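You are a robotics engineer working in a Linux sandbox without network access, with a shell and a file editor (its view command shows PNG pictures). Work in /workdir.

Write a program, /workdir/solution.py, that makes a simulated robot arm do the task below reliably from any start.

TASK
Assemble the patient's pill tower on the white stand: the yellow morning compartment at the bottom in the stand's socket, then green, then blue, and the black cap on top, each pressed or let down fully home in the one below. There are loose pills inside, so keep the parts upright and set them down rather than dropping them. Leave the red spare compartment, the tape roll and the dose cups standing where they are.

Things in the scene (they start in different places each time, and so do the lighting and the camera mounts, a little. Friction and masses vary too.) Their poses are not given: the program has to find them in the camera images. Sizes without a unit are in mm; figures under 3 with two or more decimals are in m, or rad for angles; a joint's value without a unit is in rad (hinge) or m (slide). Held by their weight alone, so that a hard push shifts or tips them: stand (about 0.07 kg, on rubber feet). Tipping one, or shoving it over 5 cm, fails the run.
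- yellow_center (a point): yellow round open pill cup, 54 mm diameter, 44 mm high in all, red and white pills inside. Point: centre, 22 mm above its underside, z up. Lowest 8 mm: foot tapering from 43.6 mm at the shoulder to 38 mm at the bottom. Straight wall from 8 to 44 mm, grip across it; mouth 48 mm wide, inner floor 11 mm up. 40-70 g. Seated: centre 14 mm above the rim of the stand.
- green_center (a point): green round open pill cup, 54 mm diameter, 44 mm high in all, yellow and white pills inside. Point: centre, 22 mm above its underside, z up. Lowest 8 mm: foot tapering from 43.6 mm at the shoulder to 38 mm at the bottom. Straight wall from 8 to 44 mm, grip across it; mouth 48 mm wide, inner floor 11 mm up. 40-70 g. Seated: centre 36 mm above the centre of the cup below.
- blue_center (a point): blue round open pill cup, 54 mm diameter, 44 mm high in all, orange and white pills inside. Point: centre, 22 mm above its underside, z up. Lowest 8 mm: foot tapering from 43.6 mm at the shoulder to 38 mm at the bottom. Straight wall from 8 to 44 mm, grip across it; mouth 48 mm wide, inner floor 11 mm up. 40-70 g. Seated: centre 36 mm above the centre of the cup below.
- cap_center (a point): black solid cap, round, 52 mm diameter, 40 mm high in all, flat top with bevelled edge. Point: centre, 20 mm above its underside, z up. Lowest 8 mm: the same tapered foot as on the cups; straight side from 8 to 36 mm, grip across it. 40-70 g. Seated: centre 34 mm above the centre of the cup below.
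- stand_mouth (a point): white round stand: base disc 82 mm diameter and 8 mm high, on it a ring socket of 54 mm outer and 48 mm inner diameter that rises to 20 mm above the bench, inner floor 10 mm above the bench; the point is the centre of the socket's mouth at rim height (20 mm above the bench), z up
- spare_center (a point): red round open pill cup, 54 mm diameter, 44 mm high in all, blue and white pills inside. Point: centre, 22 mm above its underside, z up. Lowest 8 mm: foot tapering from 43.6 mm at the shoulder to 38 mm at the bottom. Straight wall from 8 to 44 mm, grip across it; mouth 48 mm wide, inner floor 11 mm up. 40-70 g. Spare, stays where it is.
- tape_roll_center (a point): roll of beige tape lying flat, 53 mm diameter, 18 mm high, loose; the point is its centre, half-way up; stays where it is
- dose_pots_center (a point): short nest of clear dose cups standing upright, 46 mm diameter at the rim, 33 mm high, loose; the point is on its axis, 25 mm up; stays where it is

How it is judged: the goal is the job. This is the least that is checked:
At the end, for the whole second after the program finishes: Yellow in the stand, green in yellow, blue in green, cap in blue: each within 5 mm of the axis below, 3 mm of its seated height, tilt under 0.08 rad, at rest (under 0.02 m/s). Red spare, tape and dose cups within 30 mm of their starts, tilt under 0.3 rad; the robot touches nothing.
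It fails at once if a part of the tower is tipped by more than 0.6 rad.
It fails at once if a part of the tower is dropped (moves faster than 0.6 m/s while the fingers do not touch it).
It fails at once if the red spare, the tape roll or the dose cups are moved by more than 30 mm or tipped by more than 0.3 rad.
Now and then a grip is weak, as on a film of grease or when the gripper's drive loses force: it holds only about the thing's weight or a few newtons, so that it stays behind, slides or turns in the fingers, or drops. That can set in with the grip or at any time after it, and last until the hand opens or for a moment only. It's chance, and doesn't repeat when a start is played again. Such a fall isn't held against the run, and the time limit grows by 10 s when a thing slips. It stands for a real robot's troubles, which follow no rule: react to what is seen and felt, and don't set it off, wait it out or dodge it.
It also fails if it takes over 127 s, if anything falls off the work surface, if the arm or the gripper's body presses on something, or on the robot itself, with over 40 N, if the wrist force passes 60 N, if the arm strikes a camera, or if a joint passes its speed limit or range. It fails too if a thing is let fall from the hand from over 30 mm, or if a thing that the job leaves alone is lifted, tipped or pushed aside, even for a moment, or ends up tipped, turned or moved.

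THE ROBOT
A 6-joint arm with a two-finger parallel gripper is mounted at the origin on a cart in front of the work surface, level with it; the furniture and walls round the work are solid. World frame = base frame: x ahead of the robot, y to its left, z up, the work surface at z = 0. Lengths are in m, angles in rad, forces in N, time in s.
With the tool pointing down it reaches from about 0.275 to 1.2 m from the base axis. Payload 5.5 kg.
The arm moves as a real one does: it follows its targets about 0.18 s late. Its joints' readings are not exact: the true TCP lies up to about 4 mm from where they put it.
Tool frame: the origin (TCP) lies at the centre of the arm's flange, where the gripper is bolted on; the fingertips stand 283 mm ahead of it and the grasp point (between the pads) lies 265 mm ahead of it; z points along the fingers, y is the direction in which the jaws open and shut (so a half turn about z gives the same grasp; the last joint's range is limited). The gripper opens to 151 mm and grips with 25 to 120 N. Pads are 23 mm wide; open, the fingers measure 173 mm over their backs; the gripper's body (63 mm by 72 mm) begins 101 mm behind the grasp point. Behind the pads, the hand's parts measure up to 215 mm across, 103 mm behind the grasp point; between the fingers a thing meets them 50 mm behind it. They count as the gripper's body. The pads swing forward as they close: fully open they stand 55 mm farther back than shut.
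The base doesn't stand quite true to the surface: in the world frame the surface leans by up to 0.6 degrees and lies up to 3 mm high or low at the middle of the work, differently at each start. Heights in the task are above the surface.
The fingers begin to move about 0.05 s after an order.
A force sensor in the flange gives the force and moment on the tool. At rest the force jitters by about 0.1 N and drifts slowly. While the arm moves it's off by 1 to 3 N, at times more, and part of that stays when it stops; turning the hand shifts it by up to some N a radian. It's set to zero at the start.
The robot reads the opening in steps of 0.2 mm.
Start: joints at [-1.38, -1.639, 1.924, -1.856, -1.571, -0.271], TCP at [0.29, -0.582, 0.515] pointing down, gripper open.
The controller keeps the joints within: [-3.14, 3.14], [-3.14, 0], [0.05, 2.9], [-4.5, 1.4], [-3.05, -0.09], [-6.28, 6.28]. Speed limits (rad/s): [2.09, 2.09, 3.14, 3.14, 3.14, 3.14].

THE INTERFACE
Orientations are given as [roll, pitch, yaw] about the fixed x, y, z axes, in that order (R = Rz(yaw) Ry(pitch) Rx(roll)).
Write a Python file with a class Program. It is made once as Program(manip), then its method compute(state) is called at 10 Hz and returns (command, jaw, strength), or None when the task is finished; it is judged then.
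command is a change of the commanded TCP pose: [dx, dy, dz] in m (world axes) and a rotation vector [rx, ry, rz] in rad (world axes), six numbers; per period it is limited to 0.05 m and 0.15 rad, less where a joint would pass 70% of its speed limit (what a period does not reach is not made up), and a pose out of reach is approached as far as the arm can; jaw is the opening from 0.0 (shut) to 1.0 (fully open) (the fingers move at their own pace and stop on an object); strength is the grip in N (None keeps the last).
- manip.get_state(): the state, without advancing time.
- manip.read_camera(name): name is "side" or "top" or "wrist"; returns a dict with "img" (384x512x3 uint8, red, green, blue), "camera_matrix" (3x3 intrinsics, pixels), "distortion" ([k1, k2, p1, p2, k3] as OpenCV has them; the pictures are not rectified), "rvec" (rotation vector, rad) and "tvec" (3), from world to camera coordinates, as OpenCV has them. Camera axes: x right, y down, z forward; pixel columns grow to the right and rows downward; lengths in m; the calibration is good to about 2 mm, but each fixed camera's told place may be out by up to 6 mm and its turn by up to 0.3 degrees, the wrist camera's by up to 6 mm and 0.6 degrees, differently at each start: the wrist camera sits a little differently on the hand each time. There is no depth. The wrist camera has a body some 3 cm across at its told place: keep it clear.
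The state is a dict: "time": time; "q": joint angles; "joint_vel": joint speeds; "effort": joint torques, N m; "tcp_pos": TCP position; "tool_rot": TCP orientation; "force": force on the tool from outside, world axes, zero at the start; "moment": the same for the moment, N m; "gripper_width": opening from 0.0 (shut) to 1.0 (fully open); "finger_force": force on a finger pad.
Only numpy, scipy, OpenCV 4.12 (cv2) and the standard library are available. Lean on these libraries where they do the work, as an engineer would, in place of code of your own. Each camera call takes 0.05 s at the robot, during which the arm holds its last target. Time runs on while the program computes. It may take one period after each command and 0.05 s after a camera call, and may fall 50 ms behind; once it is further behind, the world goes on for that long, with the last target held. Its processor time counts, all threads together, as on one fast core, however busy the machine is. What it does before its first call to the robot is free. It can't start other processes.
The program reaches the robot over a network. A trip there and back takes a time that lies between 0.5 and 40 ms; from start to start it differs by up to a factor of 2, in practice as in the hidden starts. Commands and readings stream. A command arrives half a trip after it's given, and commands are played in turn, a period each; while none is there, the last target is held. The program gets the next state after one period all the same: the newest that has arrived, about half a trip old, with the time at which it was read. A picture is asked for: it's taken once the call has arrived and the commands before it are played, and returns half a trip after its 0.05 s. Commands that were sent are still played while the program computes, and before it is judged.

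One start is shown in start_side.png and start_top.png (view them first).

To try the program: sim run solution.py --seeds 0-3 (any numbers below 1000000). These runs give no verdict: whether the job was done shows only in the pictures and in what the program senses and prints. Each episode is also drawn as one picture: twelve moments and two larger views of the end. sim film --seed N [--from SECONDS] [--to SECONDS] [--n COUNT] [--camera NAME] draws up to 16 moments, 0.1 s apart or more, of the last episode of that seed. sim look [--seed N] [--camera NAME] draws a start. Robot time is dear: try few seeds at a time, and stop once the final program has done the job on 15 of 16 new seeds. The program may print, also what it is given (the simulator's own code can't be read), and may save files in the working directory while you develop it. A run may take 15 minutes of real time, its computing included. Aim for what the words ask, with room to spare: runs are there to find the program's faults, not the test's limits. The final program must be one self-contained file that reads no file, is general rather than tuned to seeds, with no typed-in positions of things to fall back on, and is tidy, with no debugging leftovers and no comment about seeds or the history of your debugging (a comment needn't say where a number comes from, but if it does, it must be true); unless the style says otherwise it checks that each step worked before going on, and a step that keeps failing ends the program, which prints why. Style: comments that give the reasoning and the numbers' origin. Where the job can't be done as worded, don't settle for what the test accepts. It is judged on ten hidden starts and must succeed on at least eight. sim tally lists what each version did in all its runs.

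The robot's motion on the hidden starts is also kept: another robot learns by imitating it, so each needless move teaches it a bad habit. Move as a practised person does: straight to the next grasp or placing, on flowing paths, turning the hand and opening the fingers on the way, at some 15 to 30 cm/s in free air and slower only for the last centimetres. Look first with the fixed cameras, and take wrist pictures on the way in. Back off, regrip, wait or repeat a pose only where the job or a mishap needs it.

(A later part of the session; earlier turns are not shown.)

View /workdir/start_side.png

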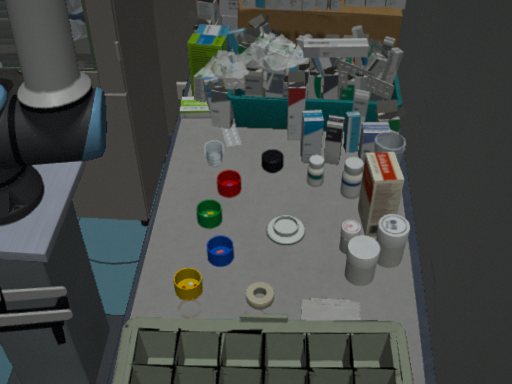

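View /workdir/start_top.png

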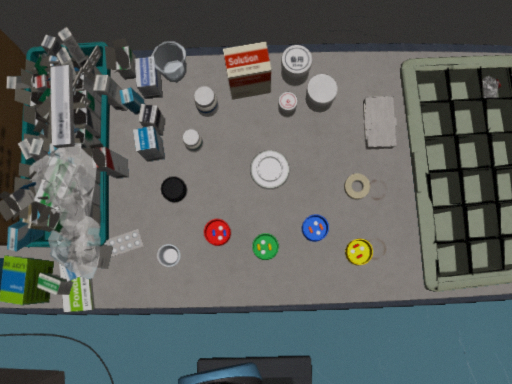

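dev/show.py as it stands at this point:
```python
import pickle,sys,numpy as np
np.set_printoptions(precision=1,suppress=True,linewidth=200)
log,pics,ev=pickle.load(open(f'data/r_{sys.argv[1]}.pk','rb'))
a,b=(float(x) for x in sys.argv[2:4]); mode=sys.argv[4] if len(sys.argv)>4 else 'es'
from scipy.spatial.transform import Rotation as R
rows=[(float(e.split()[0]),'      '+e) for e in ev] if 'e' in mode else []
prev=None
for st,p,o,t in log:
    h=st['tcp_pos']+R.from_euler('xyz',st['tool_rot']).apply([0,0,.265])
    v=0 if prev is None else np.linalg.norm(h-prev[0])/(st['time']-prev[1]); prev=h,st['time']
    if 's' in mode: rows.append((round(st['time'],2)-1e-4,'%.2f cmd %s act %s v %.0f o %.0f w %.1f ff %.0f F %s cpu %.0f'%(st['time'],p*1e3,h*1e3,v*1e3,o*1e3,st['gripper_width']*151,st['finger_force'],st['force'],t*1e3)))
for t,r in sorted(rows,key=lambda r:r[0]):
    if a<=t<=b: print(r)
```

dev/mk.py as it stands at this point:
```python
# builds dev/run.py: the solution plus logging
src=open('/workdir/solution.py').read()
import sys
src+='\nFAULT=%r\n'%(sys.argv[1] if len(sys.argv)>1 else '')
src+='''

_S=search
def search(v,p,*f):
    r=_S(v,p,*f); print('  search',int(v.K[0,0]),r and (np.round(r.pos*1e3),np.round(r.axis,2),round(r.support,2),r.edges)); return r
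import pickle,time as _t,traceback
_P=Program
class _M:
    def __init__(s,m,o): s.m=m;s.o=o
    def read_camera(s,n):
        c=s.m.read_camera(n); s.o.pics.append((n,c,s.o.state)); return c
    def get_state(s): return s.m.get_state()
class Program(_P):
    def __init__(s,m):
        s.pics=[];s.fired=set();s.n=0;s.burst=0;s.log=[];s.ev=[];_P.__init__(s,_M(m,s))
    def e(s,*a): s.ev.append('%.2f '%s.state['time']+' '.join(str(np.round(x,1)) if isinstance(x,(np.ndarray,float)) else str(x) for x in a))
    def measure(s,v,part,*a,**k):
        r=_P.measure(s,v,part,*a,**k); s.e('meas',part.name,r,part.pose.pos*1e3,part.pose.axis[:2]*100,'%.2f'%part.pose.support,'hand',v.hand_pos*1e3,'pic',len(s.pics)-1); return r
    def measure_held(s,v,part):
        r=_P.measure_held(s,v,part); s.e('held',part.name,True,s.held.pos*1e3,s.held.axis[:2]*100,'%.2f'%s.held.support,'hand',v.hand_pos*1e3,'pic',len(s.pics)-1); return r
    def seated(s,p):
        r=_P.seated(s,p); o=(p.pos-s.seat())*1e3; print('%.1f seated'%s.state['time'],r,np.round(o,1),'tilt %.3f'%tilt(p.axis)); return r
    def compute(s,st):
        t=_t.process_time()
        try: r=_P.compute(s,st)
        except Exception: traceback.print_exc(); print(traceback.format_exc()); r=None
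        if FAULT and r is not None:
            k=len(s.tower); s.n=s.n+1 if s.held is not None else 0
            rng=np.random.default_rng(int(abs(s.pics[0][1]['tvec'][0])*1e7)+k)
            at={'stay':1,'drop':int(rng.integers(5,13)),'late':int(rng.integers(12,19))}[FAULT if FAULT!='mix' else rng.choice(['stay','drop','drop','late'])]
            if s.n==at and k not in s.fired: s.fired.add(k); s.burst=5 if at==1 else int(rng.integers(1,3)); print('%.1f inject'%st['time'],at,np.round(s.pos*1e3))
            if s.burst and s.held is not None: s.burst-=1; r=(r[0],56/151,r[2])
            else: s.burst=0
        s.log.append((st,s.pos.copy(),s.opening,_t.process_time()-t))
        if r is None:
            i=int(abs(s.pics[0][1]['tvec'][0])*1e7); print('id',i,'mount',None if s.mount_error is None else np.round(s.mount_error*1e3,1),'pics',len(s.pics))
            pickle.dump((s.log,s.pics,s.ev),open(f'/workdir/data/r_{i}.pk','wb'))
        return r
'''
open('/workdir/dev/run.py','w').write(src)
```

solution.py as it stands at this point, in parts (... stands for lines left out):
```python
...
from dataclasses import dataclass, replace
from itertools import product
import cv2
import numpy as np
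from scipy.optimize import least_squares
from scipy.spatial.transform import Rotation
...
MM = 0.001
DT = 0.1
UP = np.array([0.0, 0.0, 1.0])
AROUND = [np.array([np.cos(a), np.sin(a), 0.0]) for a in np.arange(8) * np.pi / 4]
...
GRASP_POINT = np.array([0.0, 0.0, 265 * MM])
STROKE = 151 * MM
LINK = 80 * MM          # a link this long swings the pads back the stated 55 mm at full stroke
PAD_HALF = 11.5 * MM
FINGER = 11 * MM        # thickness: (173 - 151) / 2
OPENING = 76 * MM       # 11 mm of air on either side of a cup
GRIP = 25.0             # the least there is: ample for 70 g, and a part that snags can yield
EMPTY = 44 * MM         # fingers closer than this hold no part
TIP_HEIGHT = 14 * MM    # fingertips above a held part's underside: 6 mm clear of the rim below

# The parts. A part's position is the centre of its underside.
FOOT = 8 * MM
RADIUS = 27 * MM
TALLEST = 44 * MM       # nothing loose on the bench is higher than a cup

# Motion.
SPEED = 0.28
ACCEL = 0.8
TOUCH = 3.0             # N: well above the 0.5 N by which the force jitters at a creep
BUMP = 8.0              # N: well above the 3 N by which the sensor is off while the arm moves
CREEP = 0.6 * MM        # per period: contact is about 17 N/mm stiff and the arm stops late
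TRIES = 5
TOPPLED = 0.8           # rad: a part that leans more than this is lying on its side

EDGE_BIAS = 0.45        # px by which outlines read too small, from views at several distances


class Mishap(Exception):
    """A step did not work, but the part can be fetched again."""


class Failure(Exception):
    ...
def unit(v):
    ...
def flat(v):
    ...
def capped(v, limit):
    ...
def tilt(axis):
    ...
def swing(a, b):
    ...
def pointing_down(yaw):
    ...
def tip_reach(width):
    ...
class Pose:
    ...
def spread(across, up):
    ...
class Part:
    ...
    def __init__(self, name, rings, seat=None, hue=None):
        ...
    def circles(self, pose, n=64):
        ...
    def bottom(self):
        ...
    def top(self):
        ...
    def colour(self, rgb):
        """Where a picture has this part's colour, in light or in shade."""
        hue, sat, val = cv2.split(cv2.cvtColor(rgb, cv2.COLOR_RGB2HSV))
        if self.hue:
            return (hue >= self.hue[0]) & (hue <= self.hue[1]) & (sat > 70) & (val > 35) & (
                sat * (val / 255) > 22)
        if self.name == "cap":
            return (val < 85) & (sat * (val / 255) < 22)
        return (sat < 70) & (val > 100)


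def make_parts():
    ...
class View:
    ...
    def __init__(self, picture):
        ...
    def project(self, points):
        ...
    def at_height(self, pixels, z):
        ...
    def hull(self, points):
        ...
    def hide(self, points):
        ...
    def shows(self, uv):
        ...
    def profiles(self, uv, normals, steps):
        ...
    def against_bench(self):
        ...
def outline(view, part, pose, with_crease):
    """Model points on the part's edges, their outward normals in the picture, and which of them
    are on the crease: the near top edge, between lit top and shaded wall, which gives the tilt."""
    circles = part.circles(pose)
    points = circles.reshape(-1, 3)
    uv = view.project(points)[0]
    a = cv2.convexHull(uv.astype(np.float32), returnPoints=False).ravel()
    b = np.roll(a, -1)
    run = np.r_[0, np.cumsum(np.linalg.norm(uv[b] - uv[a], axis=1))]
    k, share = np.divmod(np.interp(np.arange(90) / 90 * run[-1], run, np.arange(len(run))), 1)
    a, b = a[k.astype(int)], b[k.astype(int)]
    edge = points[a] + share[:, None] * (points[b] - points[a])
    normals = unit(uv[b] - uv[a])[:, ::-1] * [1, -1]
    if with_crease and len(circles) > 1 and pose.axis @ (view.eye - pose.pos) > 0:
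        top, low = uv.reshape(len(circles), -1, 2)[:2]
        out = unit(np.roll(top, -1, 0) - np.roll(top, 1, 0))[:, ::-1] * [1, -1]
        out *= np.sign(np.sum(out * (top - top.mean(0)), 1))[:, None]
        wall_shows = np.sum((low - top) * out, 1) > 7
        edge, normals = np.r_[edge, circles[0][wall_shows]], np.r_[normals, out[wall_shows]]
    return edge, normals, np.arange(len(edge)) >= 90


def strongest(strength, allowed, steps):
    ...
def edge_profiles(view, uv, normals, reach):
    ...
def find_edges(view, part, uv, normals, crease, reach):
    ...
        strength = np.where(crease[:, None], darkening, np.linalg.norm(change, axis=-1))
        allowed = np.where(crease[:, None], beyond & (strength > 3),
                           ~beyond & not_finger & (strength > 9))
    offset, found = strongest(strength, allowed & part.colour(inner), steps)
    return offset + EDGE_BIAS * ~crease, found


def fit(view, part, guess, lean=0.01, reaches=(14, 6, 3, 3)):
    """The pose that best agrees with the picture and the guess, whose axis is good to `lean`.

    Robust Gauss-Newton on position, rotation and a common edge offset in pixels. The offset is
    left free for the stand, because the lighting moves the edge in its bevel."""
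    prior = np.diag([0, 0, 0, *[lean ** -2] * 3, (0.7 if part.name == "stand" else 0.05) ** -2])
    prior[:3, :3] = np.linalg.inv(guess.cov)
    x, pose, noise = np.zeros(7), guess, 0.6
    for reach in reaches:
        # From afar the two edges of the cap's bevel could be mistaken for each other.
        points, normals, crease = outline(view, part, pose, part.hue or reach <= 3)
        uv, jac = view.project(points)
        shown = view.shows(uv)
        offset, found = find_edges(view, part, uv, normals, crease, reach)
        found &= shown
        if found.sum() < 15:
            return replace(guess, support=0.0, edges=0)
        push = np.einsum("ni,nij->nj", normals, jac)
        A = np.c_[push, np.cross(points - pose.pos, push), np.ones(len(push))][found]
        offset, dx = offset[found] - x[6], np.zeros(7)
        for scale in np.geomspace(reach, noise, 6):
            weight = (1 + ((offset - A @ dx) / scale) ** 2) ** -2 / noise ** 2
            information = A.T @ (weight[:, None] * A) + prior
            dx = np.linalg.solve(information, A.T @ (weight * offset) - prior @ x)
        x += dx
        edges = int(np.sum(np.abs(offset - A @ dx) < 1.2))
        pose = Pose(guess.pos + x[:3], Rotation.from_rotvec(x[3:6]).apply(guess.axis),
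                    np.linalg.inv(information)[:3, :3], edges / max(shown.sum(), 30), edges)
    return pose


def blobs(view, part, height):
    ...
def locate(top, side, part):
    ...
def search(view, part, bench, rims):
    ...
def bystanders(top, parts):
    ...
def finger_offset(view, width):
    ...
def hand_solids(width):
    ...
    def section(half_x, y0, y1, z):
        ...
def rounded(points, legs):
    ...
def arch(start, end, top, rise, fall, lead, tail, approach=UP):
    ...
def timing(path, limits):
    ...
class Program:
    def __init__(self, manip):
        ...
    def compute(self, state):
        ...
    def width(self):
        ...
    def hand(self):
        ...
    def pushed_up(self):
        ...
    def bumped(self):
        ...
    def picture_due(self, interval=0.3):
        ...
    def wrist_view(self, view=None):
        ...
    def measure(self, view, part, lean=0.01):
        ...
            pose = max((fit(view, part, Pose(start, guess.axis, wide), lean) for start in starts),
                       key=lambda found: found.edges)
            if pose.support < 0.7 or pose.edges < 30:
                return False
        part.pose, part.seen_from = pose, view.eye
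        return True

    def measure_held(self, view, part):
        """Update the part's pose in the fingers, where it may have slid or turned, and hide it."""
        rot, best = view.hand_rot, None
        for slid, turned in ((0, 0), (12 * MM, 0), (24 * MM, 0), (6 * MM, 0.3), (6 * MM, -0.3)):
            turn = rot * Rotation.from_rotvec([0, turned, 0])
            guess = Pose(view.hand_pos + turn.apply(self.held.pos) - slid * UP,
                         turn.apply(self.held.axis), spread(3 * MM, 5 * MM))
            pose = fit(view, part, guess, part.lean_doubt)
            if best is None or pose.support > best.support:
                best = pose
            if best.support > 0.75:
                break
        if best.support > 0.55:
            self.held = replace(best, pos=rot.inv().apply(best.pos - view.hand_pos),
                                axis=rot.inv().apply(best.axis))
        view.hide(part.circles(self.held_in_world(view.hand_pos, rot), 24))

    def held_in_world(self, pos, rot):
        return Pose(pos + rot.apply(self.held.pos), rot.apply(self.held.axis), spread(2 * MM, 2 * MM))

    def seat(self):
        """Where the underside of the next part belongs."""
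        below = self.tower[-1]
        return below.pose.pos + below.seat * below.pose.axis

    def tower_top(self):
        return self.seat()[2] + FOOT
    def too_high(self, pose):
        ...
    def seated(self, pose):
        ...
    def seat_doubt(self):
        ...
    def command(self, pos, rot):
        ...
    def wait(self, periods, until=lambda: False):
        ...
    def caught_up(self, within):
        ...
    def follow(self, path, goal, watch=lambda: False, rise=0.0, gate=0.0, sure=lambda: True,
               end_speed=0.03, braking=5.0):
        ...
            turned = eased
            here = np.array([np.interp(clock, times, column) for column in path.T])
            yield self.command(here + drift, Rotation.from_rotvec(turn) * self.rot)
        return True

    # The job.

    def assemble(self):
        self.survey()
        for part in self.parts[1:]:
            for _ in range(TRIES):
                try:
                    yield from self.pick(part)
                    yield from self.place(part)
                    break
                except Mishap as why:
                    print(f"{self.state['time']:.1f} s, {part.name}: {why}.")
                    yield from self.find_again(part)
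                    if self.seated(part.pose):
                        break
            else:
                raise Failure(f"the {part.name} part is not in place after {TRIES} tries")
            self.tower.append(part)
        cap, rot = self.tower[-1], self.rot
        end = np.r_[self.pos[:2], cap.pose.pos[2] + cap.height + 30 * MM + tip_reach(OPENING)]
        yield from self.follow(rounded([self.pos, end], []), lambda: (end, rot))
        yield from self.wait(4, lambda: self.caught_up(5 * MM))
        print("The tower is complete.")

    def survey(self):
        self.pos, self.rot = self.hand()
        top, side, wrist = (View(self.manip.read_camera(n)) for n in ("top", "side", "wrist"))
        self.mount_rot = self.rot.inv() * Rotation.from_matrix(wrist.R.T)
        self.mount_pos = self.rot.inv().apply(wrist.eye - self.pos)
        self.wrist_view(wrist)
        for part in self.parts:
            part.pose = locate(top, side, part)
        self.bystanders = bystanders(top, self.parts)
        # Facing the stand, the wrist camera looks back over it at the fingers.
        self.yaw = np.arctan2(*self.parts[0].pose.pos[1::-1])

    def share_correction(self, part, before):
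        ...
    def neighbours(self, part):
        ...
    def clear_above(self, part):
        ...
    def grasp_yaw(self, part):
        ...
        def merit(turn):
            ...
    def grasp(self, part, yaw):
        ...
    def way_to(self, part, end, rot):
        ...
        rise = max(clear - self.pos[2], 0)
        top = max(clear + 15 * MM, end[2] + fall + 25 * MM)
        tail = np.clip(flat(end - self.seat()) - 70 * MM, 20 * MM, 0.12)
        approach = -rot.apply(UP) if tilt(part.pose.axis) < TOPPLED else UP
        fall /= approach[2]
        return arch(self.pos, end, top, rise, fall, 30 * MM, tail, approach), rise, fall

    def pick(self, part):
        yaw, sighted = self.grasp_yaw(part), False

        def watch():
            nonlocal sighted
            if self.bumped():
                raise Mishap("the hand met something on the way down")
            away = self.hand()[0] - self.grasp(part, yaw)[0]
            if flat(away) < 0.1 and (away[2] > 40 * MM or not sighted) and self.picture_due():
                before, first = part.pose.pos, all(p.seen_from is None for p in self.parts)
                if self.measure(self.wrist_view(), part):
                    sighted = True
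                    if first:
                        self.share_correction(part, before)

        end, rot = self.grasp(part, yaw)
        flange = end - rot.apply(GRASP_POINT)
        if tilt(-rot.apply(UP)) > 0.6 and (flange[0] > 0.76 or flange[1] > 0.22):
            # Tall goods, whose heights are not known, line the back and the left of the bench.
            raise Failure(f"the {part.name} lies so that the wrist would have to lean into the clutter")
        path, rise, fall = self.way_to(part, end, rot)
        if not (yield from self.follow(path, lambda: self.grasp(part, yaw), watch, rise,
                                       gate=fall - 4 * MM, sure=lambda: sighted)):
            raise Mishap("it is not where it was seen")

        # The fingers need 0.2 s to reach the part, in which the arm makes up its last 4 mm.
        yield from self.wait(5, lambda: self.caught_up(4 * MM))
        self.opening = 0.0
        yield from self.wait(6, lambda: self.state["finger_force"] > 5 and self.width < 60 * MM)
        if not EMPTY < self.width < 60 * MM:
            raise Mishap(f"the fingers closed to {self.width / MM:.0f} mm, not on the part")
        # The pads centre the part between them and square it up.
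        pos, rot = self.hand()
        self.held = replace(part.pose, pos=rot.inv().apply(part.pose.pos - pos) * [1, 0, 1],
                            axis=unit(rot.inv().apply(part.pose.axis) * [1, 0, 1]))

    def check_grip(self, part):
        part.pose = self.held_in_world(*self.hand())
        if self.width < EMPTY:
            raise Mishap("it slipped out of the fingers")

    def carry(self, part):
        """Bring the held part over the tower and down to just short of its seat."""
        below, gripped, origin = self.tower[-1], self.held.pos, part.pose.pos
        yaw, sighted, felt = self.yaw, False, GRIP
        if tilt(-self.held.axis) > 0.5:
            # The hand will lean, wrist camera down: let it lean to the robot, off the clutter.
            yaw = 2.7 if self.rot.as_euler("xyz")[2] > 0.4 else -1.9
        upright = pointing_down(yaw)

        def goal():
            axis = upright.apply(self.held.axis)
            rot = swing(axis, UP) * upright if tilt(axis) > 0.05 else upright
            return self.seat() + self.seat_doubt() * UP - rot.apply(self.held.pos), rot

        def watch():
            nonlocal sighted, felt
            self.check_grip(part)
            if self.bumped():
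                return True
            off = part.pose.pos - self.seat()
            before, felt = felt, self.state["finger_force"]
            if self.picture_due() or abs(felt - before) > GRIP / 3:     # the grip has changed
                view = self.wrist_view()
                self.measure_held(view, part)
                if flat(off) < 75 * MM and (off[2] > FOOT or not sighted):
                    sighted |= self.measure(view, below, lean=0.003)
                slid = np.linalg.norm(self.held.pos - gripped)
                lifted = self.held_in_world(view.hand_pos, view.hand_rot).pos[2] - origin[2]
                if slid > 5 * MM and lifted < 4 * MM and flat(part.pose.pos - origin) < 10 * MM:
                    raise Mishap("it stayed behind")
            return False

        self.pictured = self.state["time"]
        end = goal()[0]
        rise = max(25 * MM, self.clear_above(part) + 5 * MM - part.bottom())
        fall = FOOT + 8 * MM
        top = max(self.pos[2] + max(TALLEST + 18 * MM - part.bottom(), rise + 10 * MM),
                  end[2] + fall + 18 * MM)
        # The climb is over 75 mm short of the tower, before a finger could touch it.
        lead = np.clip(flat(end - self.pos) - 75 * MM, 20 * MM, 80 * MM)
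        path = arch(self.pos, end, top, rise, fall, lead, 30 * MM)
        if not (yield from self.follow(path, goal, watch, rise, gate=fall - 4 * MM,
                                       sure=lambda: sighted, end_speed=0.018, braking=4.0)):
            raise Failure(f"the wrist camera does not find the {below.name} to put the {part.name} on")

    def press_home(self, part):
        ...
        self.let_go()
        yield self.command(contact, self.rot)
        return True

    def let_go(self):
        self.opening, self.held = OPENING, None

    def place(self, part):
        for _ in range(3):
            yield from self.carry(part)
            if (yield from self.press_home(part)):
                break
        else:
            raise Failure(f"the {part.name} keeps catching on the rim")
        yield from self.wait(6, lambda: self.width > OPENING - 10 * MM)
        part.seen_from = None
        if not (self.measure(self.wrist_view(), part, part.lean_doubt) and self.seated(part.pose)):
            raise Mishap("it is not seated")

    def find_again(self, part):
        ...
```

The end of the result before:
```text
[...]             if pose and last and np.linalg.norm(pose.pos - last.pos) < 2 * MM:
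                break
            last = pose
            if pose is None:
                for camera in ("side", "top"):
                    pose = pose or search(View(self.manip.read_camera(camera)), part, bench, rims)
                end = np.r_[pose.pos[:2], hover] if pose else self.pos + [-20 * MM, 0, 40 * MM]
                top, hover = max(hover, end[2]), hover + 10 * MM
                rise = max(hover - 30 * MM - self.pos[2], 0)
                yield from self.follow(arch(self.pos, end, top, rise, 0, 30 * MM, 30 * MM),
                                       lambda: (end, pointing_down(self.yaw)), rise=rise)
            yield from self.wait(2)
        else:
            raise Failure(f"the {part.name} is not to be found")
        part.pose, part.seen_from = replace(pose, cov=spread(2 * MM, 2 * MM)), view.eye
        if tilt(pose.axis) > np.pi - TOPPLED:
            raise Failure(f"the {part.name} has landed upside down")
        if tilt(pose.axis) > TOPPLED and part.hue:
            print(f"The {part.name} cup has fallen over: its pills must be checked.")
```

```bash
cd /workdir; python3 dev/show.py 330083 22.5 30 e | cut -c1-130; python3 - <<'E'
import pickle,cv2,numpy as np
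a=pickle.load(open('data/r_478332.pk','rb'))[1];b=pickle.load(open('data/r_330083.pk','rb'))[1]
k=[i for i,p in enumerate(a) if p[0]=='side'][1]
print([(p[0],round(p[2]['time'],1)) for p in a[k-1:]])
t=lambda T:min(b,key=lambda p:abs(p[2]['time']-T))
ims=[a[k-1],a[k],a[k+2],a[k+3],a[k+5],a[k+8],t(23),t(23.6),t(26.3)]
cv2.imwrite('pics/o.png',np.vstack([np.hstack([p[1]['img'] for p in ims[i:i+3]]) for i in (0,3,6)])[...,::-1])
E
```

View /workdir/pics/o.png

```text
      22.52 held blue True [-0.4 -0.  28.4] [ 0.4 -0.1] 1.00 hand [ 572.  -118.1  139.7] pic 42
      22.77 held blue True [-0.1 -0.1 32.8] [-0.1  0.4] 0.97 hand [616.4 -87.8 144.2] pic 43
      22.77 meas green True [653.  -62.8  44.5] [-0.4  0.5] 0.96 hand [616.4 -87.8 144.2] pic 43
      23.23 held blue True [-0.1 -0.1 32.8] [-0.1  0.4] 0.97 hand [652.5 -63.5 129.5] pic 44
      23.57 held blue True [-0.1 -0.1 32.8] [-0.1  0.4] 0.97 hand [652.7 -62.7 146.3] pic 45
      23.57 meas green True [654.8 -61.9  44.3] [-0.4  0.6] 0.94 hand [652.7 -62.7 146.3] pic 45
      23.93 held blue True [-0.1 -0.1 32.8] [-0.1  0.4] 0.97 hand [654.5 -62.3 166. ] pic 46
      23.93 meas green True [654.9 -62.1  44.3] [-0.5  0.6] 0.94 hand [654.5 -62.3 166. ] pic 46
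      24.28 held blue True [-0.1 -0.1 32.8] [-0.1  0.4] 0.97 hand [654.9 -62.1 135.2] pic 47
      24.28 meas green True [651.2 -61.4  44.5] [-0.6  0.6] 0.80 hand [654.9 -62.1 135.2] pic 47
      24.63 held blue True [-0.1 -0.1 32.8] [-0.1  0.4] 0.97 hand [653.9 -62.1 120.2] pic 48
      24.98 held blue True [-0.1 -0.1 32.8] [-0.1  0.4] 0.97 hand [651.2 -61.3 131.5] pic 49
      24.98 meas green False [651.2 -61.4  44.5] [-0.6  0.6] 0.80 hand [651.2 -61.3 131.5] pic 49
      25.34 held blue True [-0.1 -0.1 32.8] [-0.1  0.4] 0.97 hand [651.6 -61.4 151.4] pic 50
      25.34 meas green True [655.  -62.7  44.4] [-0.2  0.5] 0.94 hand [651.6 -61.4 151.4] pic 50
      25.69 held blue True [-0.1 -0.1 32.8] [-0.1  0.4] 0.97 hand [654.1 -62.4 127.8] pic 51
      25.69 meas green False [655.  -62.7  44.4] [-0.2  0.5] 0.94 hand [654.1 -62.4 127.8] pic 51
      26.04 held blue True [-0.1 -0.1 32.8] [-0.1  0.4] 0.97 hand [655.2 -62.7 116.5] pic 52
      26.29 meas blue False [655.2 -62.6  83.7] [-0.2 -0.4] 0.00 hand [655.  -62.7 117.7] pic 53
      28.06 meas blue True [ 5.165e+02 -2.980e+01 -4.000e-01] [40.9 13.4] 0.99 hand [621.3 -38.3 137.5] pic 57
      28.42 meas blue True [ 5.171e+02 -2.960e+01  4.000e-01] [40.9 13.6] 0.98 hand [590.3 -20.9 128.2] pic 58
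      28.77 meas blue True [ 5.17e+02 -2.96e+01  2.00e-01] [40.4 14.3] 0.98 hand [565.6 -15.3 102.4] pic 59
[('wrist', 11.8), ('side', 11.8), ('wrist', 13.5), ('side', 13.5), ('top', 13.5), ('wrist', 14.8), ('side', 14.8), ('wrist', 15.9), ('side', 15.9), ('top', 15.9), ('wrist', 17.2), ('side', 17.2), ('wrist', 18.3), ('side', 18.3), ('wrist', 19.4), ('side', 19.4), ('wrist', 20.4), ('side', 20.4), ('wrist', 21.5), ('side', 21.5), ('wrist', 22.3), ('side', 22.3)]
```

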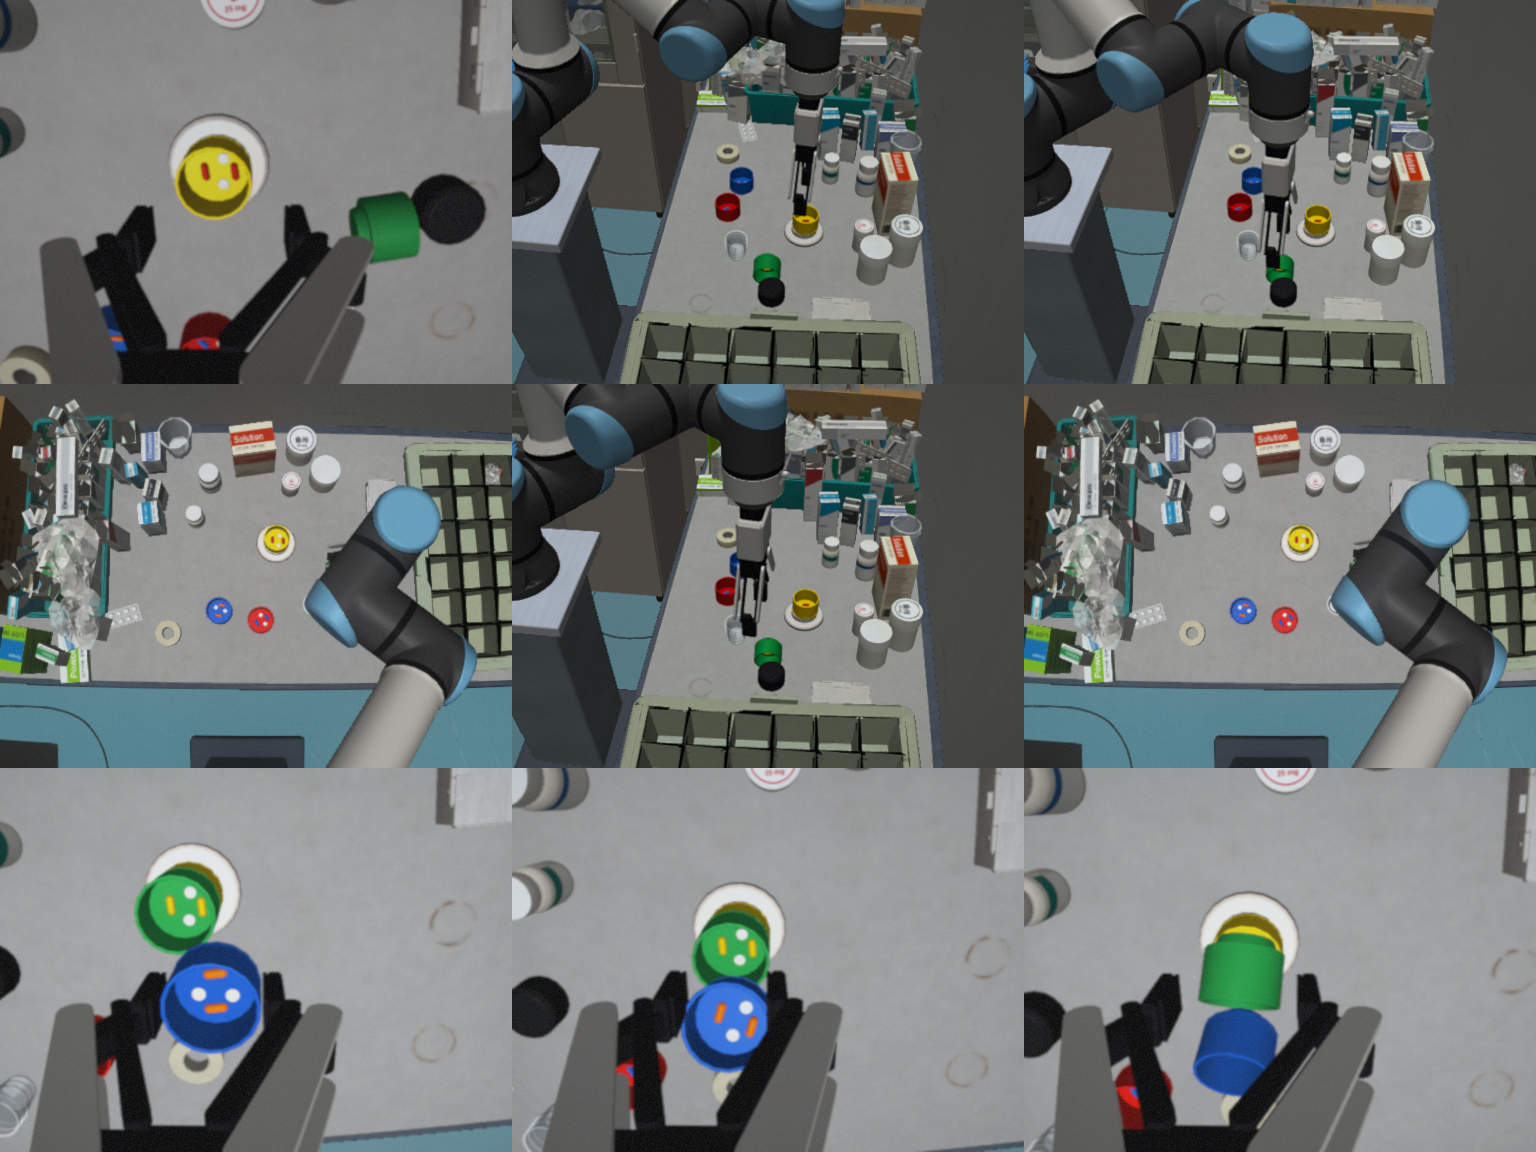

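```bash
cd /workdir; python3 - <<'E'
s=open('solution.py').read()
def between(a,b,new):
    global s
    i=s.index(a); j=s.index(b,i) if b else len(s); s=s[:i]+new+s[j:]
def rep(a,b):
    global s
    assert s.count(a)==1,a; s=s.replace(a,b)
rep('''    if with_crease and len(circles) > 1 and pose.axis @ (view.eye - pose.pos) > 0:
''','''    lit_from_above = tilt(pose.axis) < TOPPLED and pose.axis @ (view.eye - pose.pos) > 0
    if with_crease and len(circles) > 1 and lit_from_above:
''')
between('    def measure_held(','    def held_in_world','''    def measure_held(self, view, part):
        """Update the part's pose in the fingers and hide it in the view. True if it was seen.

        It is looked for where it was, and only then slid down, turned or shifted on the pads."""
        rot, best = view.hand_rot, None
        for shifted, turned, slid in product((0, -14 * MM, 14 * MM), (0, 0.35, -0.35), (0, 12 * MM, 24 * MM)):
            turn = rot * Rotation.from_rotvec([0, turned, 0])
            guess = Pose(view.hand_pos + turn.apply(self.held.pos + [shifted, 0, 0]) - slid * UP,
                         turn.apply(self.held.axis), spread(3 * MM, 5 * MM))
            pose = fit(view, part, guess, part.lean_doubt * (3 if turned else 1))
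            if best is None or pose.support > best.support + 0.05:
                best = pose
            if best.support > 0.72:
                break
        seen = best.support > 0.55
        if seen:
            self.held = replace(best, pos=rot.inv().apply(best.pos - view.hand_pos),
                                axis=rot.inv().apply(best.axis))
        view.hide(part.circles(self.held_in_world(view.hand_pos, rot), 24))
        return seen

''')
rep("yaw, sighted, felt = self.yaw, False, GRIP","yaw, felt, sighted, in_hand = self.yaw, GRIP, False, False")
rep("nonlocal sighted, felt","nonlocal felt, sighted, in_hand")
rep('''                self.measure_held(view, part)
''','''                in_hand = self.measure_held(view, part)
''')
rep('''                                       sure=lambda: sighted, end_speed=0.018, braking=4.0)):
            raise Failure(f"the wrist camera does not find the {below.name} to put the {part.name} on")''','''                                       sure=lambda: sighted and in_hand, end_speed=0.018, braking=4.0)):
            missing = below if in_hand else part
            raise Failure(f"the wrist camera does not find the {missing.name} where it should be")''')
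rep('''SPEED = 0.28
ACCEL = 0.8
''','''SPEED = 0.28            # m/s in free air: with the pauses for pictures, 22 to 28 cm/s
ACCEL = 0.8             # m/s^2: under a tenth of g, so that the pills stay put
''')
rep('''TALLEST = 44 * MM       # nothing loose on the bench is higher than a cup
''','''TALLEST = 44 * MM       # nothing loose in the work area is higher than a cup
CLUTTER = (0.76, 0.22)  # beyond this x or y, tall goods line the bench: no place for a low wrist
TOPPLED = 0.8           # rad: a part that leans more than this is lying on its side
''')
rep('''TRIES = 5
TOPPLED = 0.8           # rad: a part that leans more than this is lying on its side
''','''TRIES = 5               # per part; a try takes 5 to 15 s of the 127
''')
between("        if tilt(-rot.apply(UP)) > 0.6 and (flange","            raise Failure(f\"the {part.name} lies","        if tilt(-rot.apply(UP)) > 0.6 and (flange[:2] > CLUTTER).any():\n")
rep('''        """Where a picture has this part's colour, in light or in shade."""
''','''        """Where a picture has this part's colour. The limits are wide enough for shaded walls and
        for haze on the lens, which lifts black to about 70; the bench is grey and over 120."""
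''')
rep('''        if self.hue:
            return (hue >= self.hue[0]) & (hue <= self.hue[1]) & (sat > 70) & (val > 35) & (
                sat * (val / 255) > 22)
        if self.name == "cap":
            return (val < 85) & (sat * (val / 255) < 22)
''','''        chroma = sat * (val / 255)
        if self.hue:
            return (hue >= self.hue[0]) & (hue <= self.hue[1]) & (sat > 70) & (val > 35) & (chroma > 22)
        if self.name == "cap":
            return (val < 85) & (chroma < 22)
''')
rep('''def fit(view, part, guess, lean=0.01, reaches=(14, 6, 3, 3)):
    """The pose that best agrees with the picture and the guess, whose axis is good to `lean`.

    Robust Gauss-Newton on position, rotation and a common edge offset in pixels. The offset is
    left free for the stand, because the lighting moves the edge in its bevel."""''','''def fit(view, part, guess, lean=0.01, reaches=(14, 6, 3, 3)):
    """The pose that best agrees with the picture and the guess, whose axis is good to `lean`.

    Robust Gauss-Newton on position, rotation and a common edge offset in pixels, with the edges
    found anew in each round within a shrinking reach. The offset is left free for the stand,
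    because the lighting moves the edge in its bevel."""''')
rep('''    def place(self, part):
''','''    def place(self, part):
        """Seat the held part, let go, and check with the wrist camera that it stays home."""
''')
rep('''    def pick(self, part):
''','''    def pick(self, part):
        """Go to the part, measuring it on the way in, and grip it."""
''')
rep('''    def check_grip(self, part):
''','''    def check_grip(self, part):
        """Keep track of the held part. Fingers that have lost it close within a period."""
''')
rep('''    def survey(self):
''','''    def survey(self):
        """Look with all cameras while the arm is still at rest and out of their way."""
''')
rep('''    def assemble(self):
''','''    def assemble(self):
        """The whole job. It ends with the fingertips 30 mm above the cap."""
''')
rep('''f"the {part.name} part is not in place''','''f"the {part.name} is not in place''')
open('solution.py','w').write(s)
m=open('dev/mk.py').read().replace("part.name,True,s.held","part.name,r,s.held");open('dev/mk.py','w').write(m)
E
awk 'length>110' solution.py; python3 dev/replay.py | tail -2; python3 dev/mk.py mix; sim run dev/run.py --seeds 34,35,36 | grep -v 'drawn\|search'
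```

```text
{'pick yellow': np.float64(0.64), 'held yellow': 0.0, 'post yellow': 0.0, 'pick green': np.float64(0.63), 'held green': 0.0, 'post green': 0.0, 'pick blue': np.float64(0.65), 'held blue': 0.0, 'post blue': 0.0, 'pick cap': np.float64(0.65), 'held cap': 0.0, 'post cap': np.float64(0.37)}
cap V 220.0 bench 124.0 1.75
seed 34: ran (38.21 s, 0.21 s of it while the program computed)
  peaks (forces smoothed over 0.04 s; joint_speed as a share of its limit): {'wrist_N': 23.14, 'joint_speed': 0.25}
  printed:
    3.8 inject 7 [ 618. -177.   90.]
    4.2 s, yellow: it slipped out of the fingers.
    4.9 seated False [ -38.5 -130.9  -10.3] tilt 0.011
    9.2 seated True [ 0.8 -0.2  0.5] tilt 0.005
    12.5 inject 9 [ 561. -158.  108.]
    12.9 s, green: it slipped out of the fingers.
    13.9 seated False [ -92.4 -111.2  -37.7] tilt 0.690
    19.7 seated True [ 0.6 -0.4  0.5] tilt 0.008
    22.9 inject 11 [644. -69. 141.]
    25.3 seated True [ 0.8 -0.5  0.9] tilt 0.024
    28.2 s, cap: it slipped out of the fingers.
    28.9 seated False [ -49.5  196.6 -119.9] tilt 0.008
    30.9 inject 6 [606. 118. 142.]
    31.2 s, cap: it slipped out of the fingers.
    31.9 seated False [ -77.9   94.8 -118.4] tilt 0.097
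    36.2 seated True [1.  0.5 2.2] tilt 0.037
    The tower is complete.
    id 330083 mount [-4.3 -1.3 -2.9] pics 71
seed 35: ran (25.96 s, 2.71 s of it while the program computed)
  peaks (forces smoothed over 0.04 s; joint_speed as a share of its limit): {'wrist_N': 12.12, 'joint_speed': 0.27}
  printed:
    6.3 inject 18 [663. -74.  49.]
    8.2 seated True [ 0.2  0.  -0.2] tilt 0.008
    11.9 inject 12 [ 622. -108.  112.]
    12.3 s, green: it slipped out of the fingers.
    Stopped: the green is not to be found.
    id 478332 mount [-5.4  1.5  1.4] pics 44
seed 36: ran (39.43 s, 0.48 s of it while the program computed)
  peaks (forces smoothed over 0.04 s; joint_speed as a share of its limit): {'wrist_N': 19.6, 'joint_speed': 0.32}
  printed:
    3.8 inject 1 [524.  53.  33.]
    4.3 s, yellow: it stayed behind.
    4.8 seated False [-137.5  133.   -13. ] tilt 0.006
    9.2 seated True [ 0.6 -0.3 -1.4] tilt 0.008
    12.6 inject 12 [665. -81.  99.]
    13.3 seated False [-1.1 -5.5  1.8] tilt 0.135
    13.3 s, green: it is not seated.
    13.7 seated False [-1.  -5.5  1.7] tilt 0.134
    19.2 seated True [ 0.5 -0.5  0.5] tilt 0.010
    22.6 inject 11 [641. -78. 148.]
    23.1 s, blue: it slipped out of the fingers.
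    25.1 seated False [-53.3  11.6 -78.7] tilt 0.240
    29.3 seated True [ 0.8 -0.5  1.2] tilt 0.019
    32.0 inject 1 [ 465. -243.   33.]
    32.4 s, cap: it stayed behind.
    32.9 seated False [-202.5 -160.9 -118.9] tilt 0.006
    37.4 seated True [-0.2 -0.3 -0.3] tilt 0.016
    The tower is complete.
    id 275518 mount [0.2 2.8 0.9] pics 77
3 run
```

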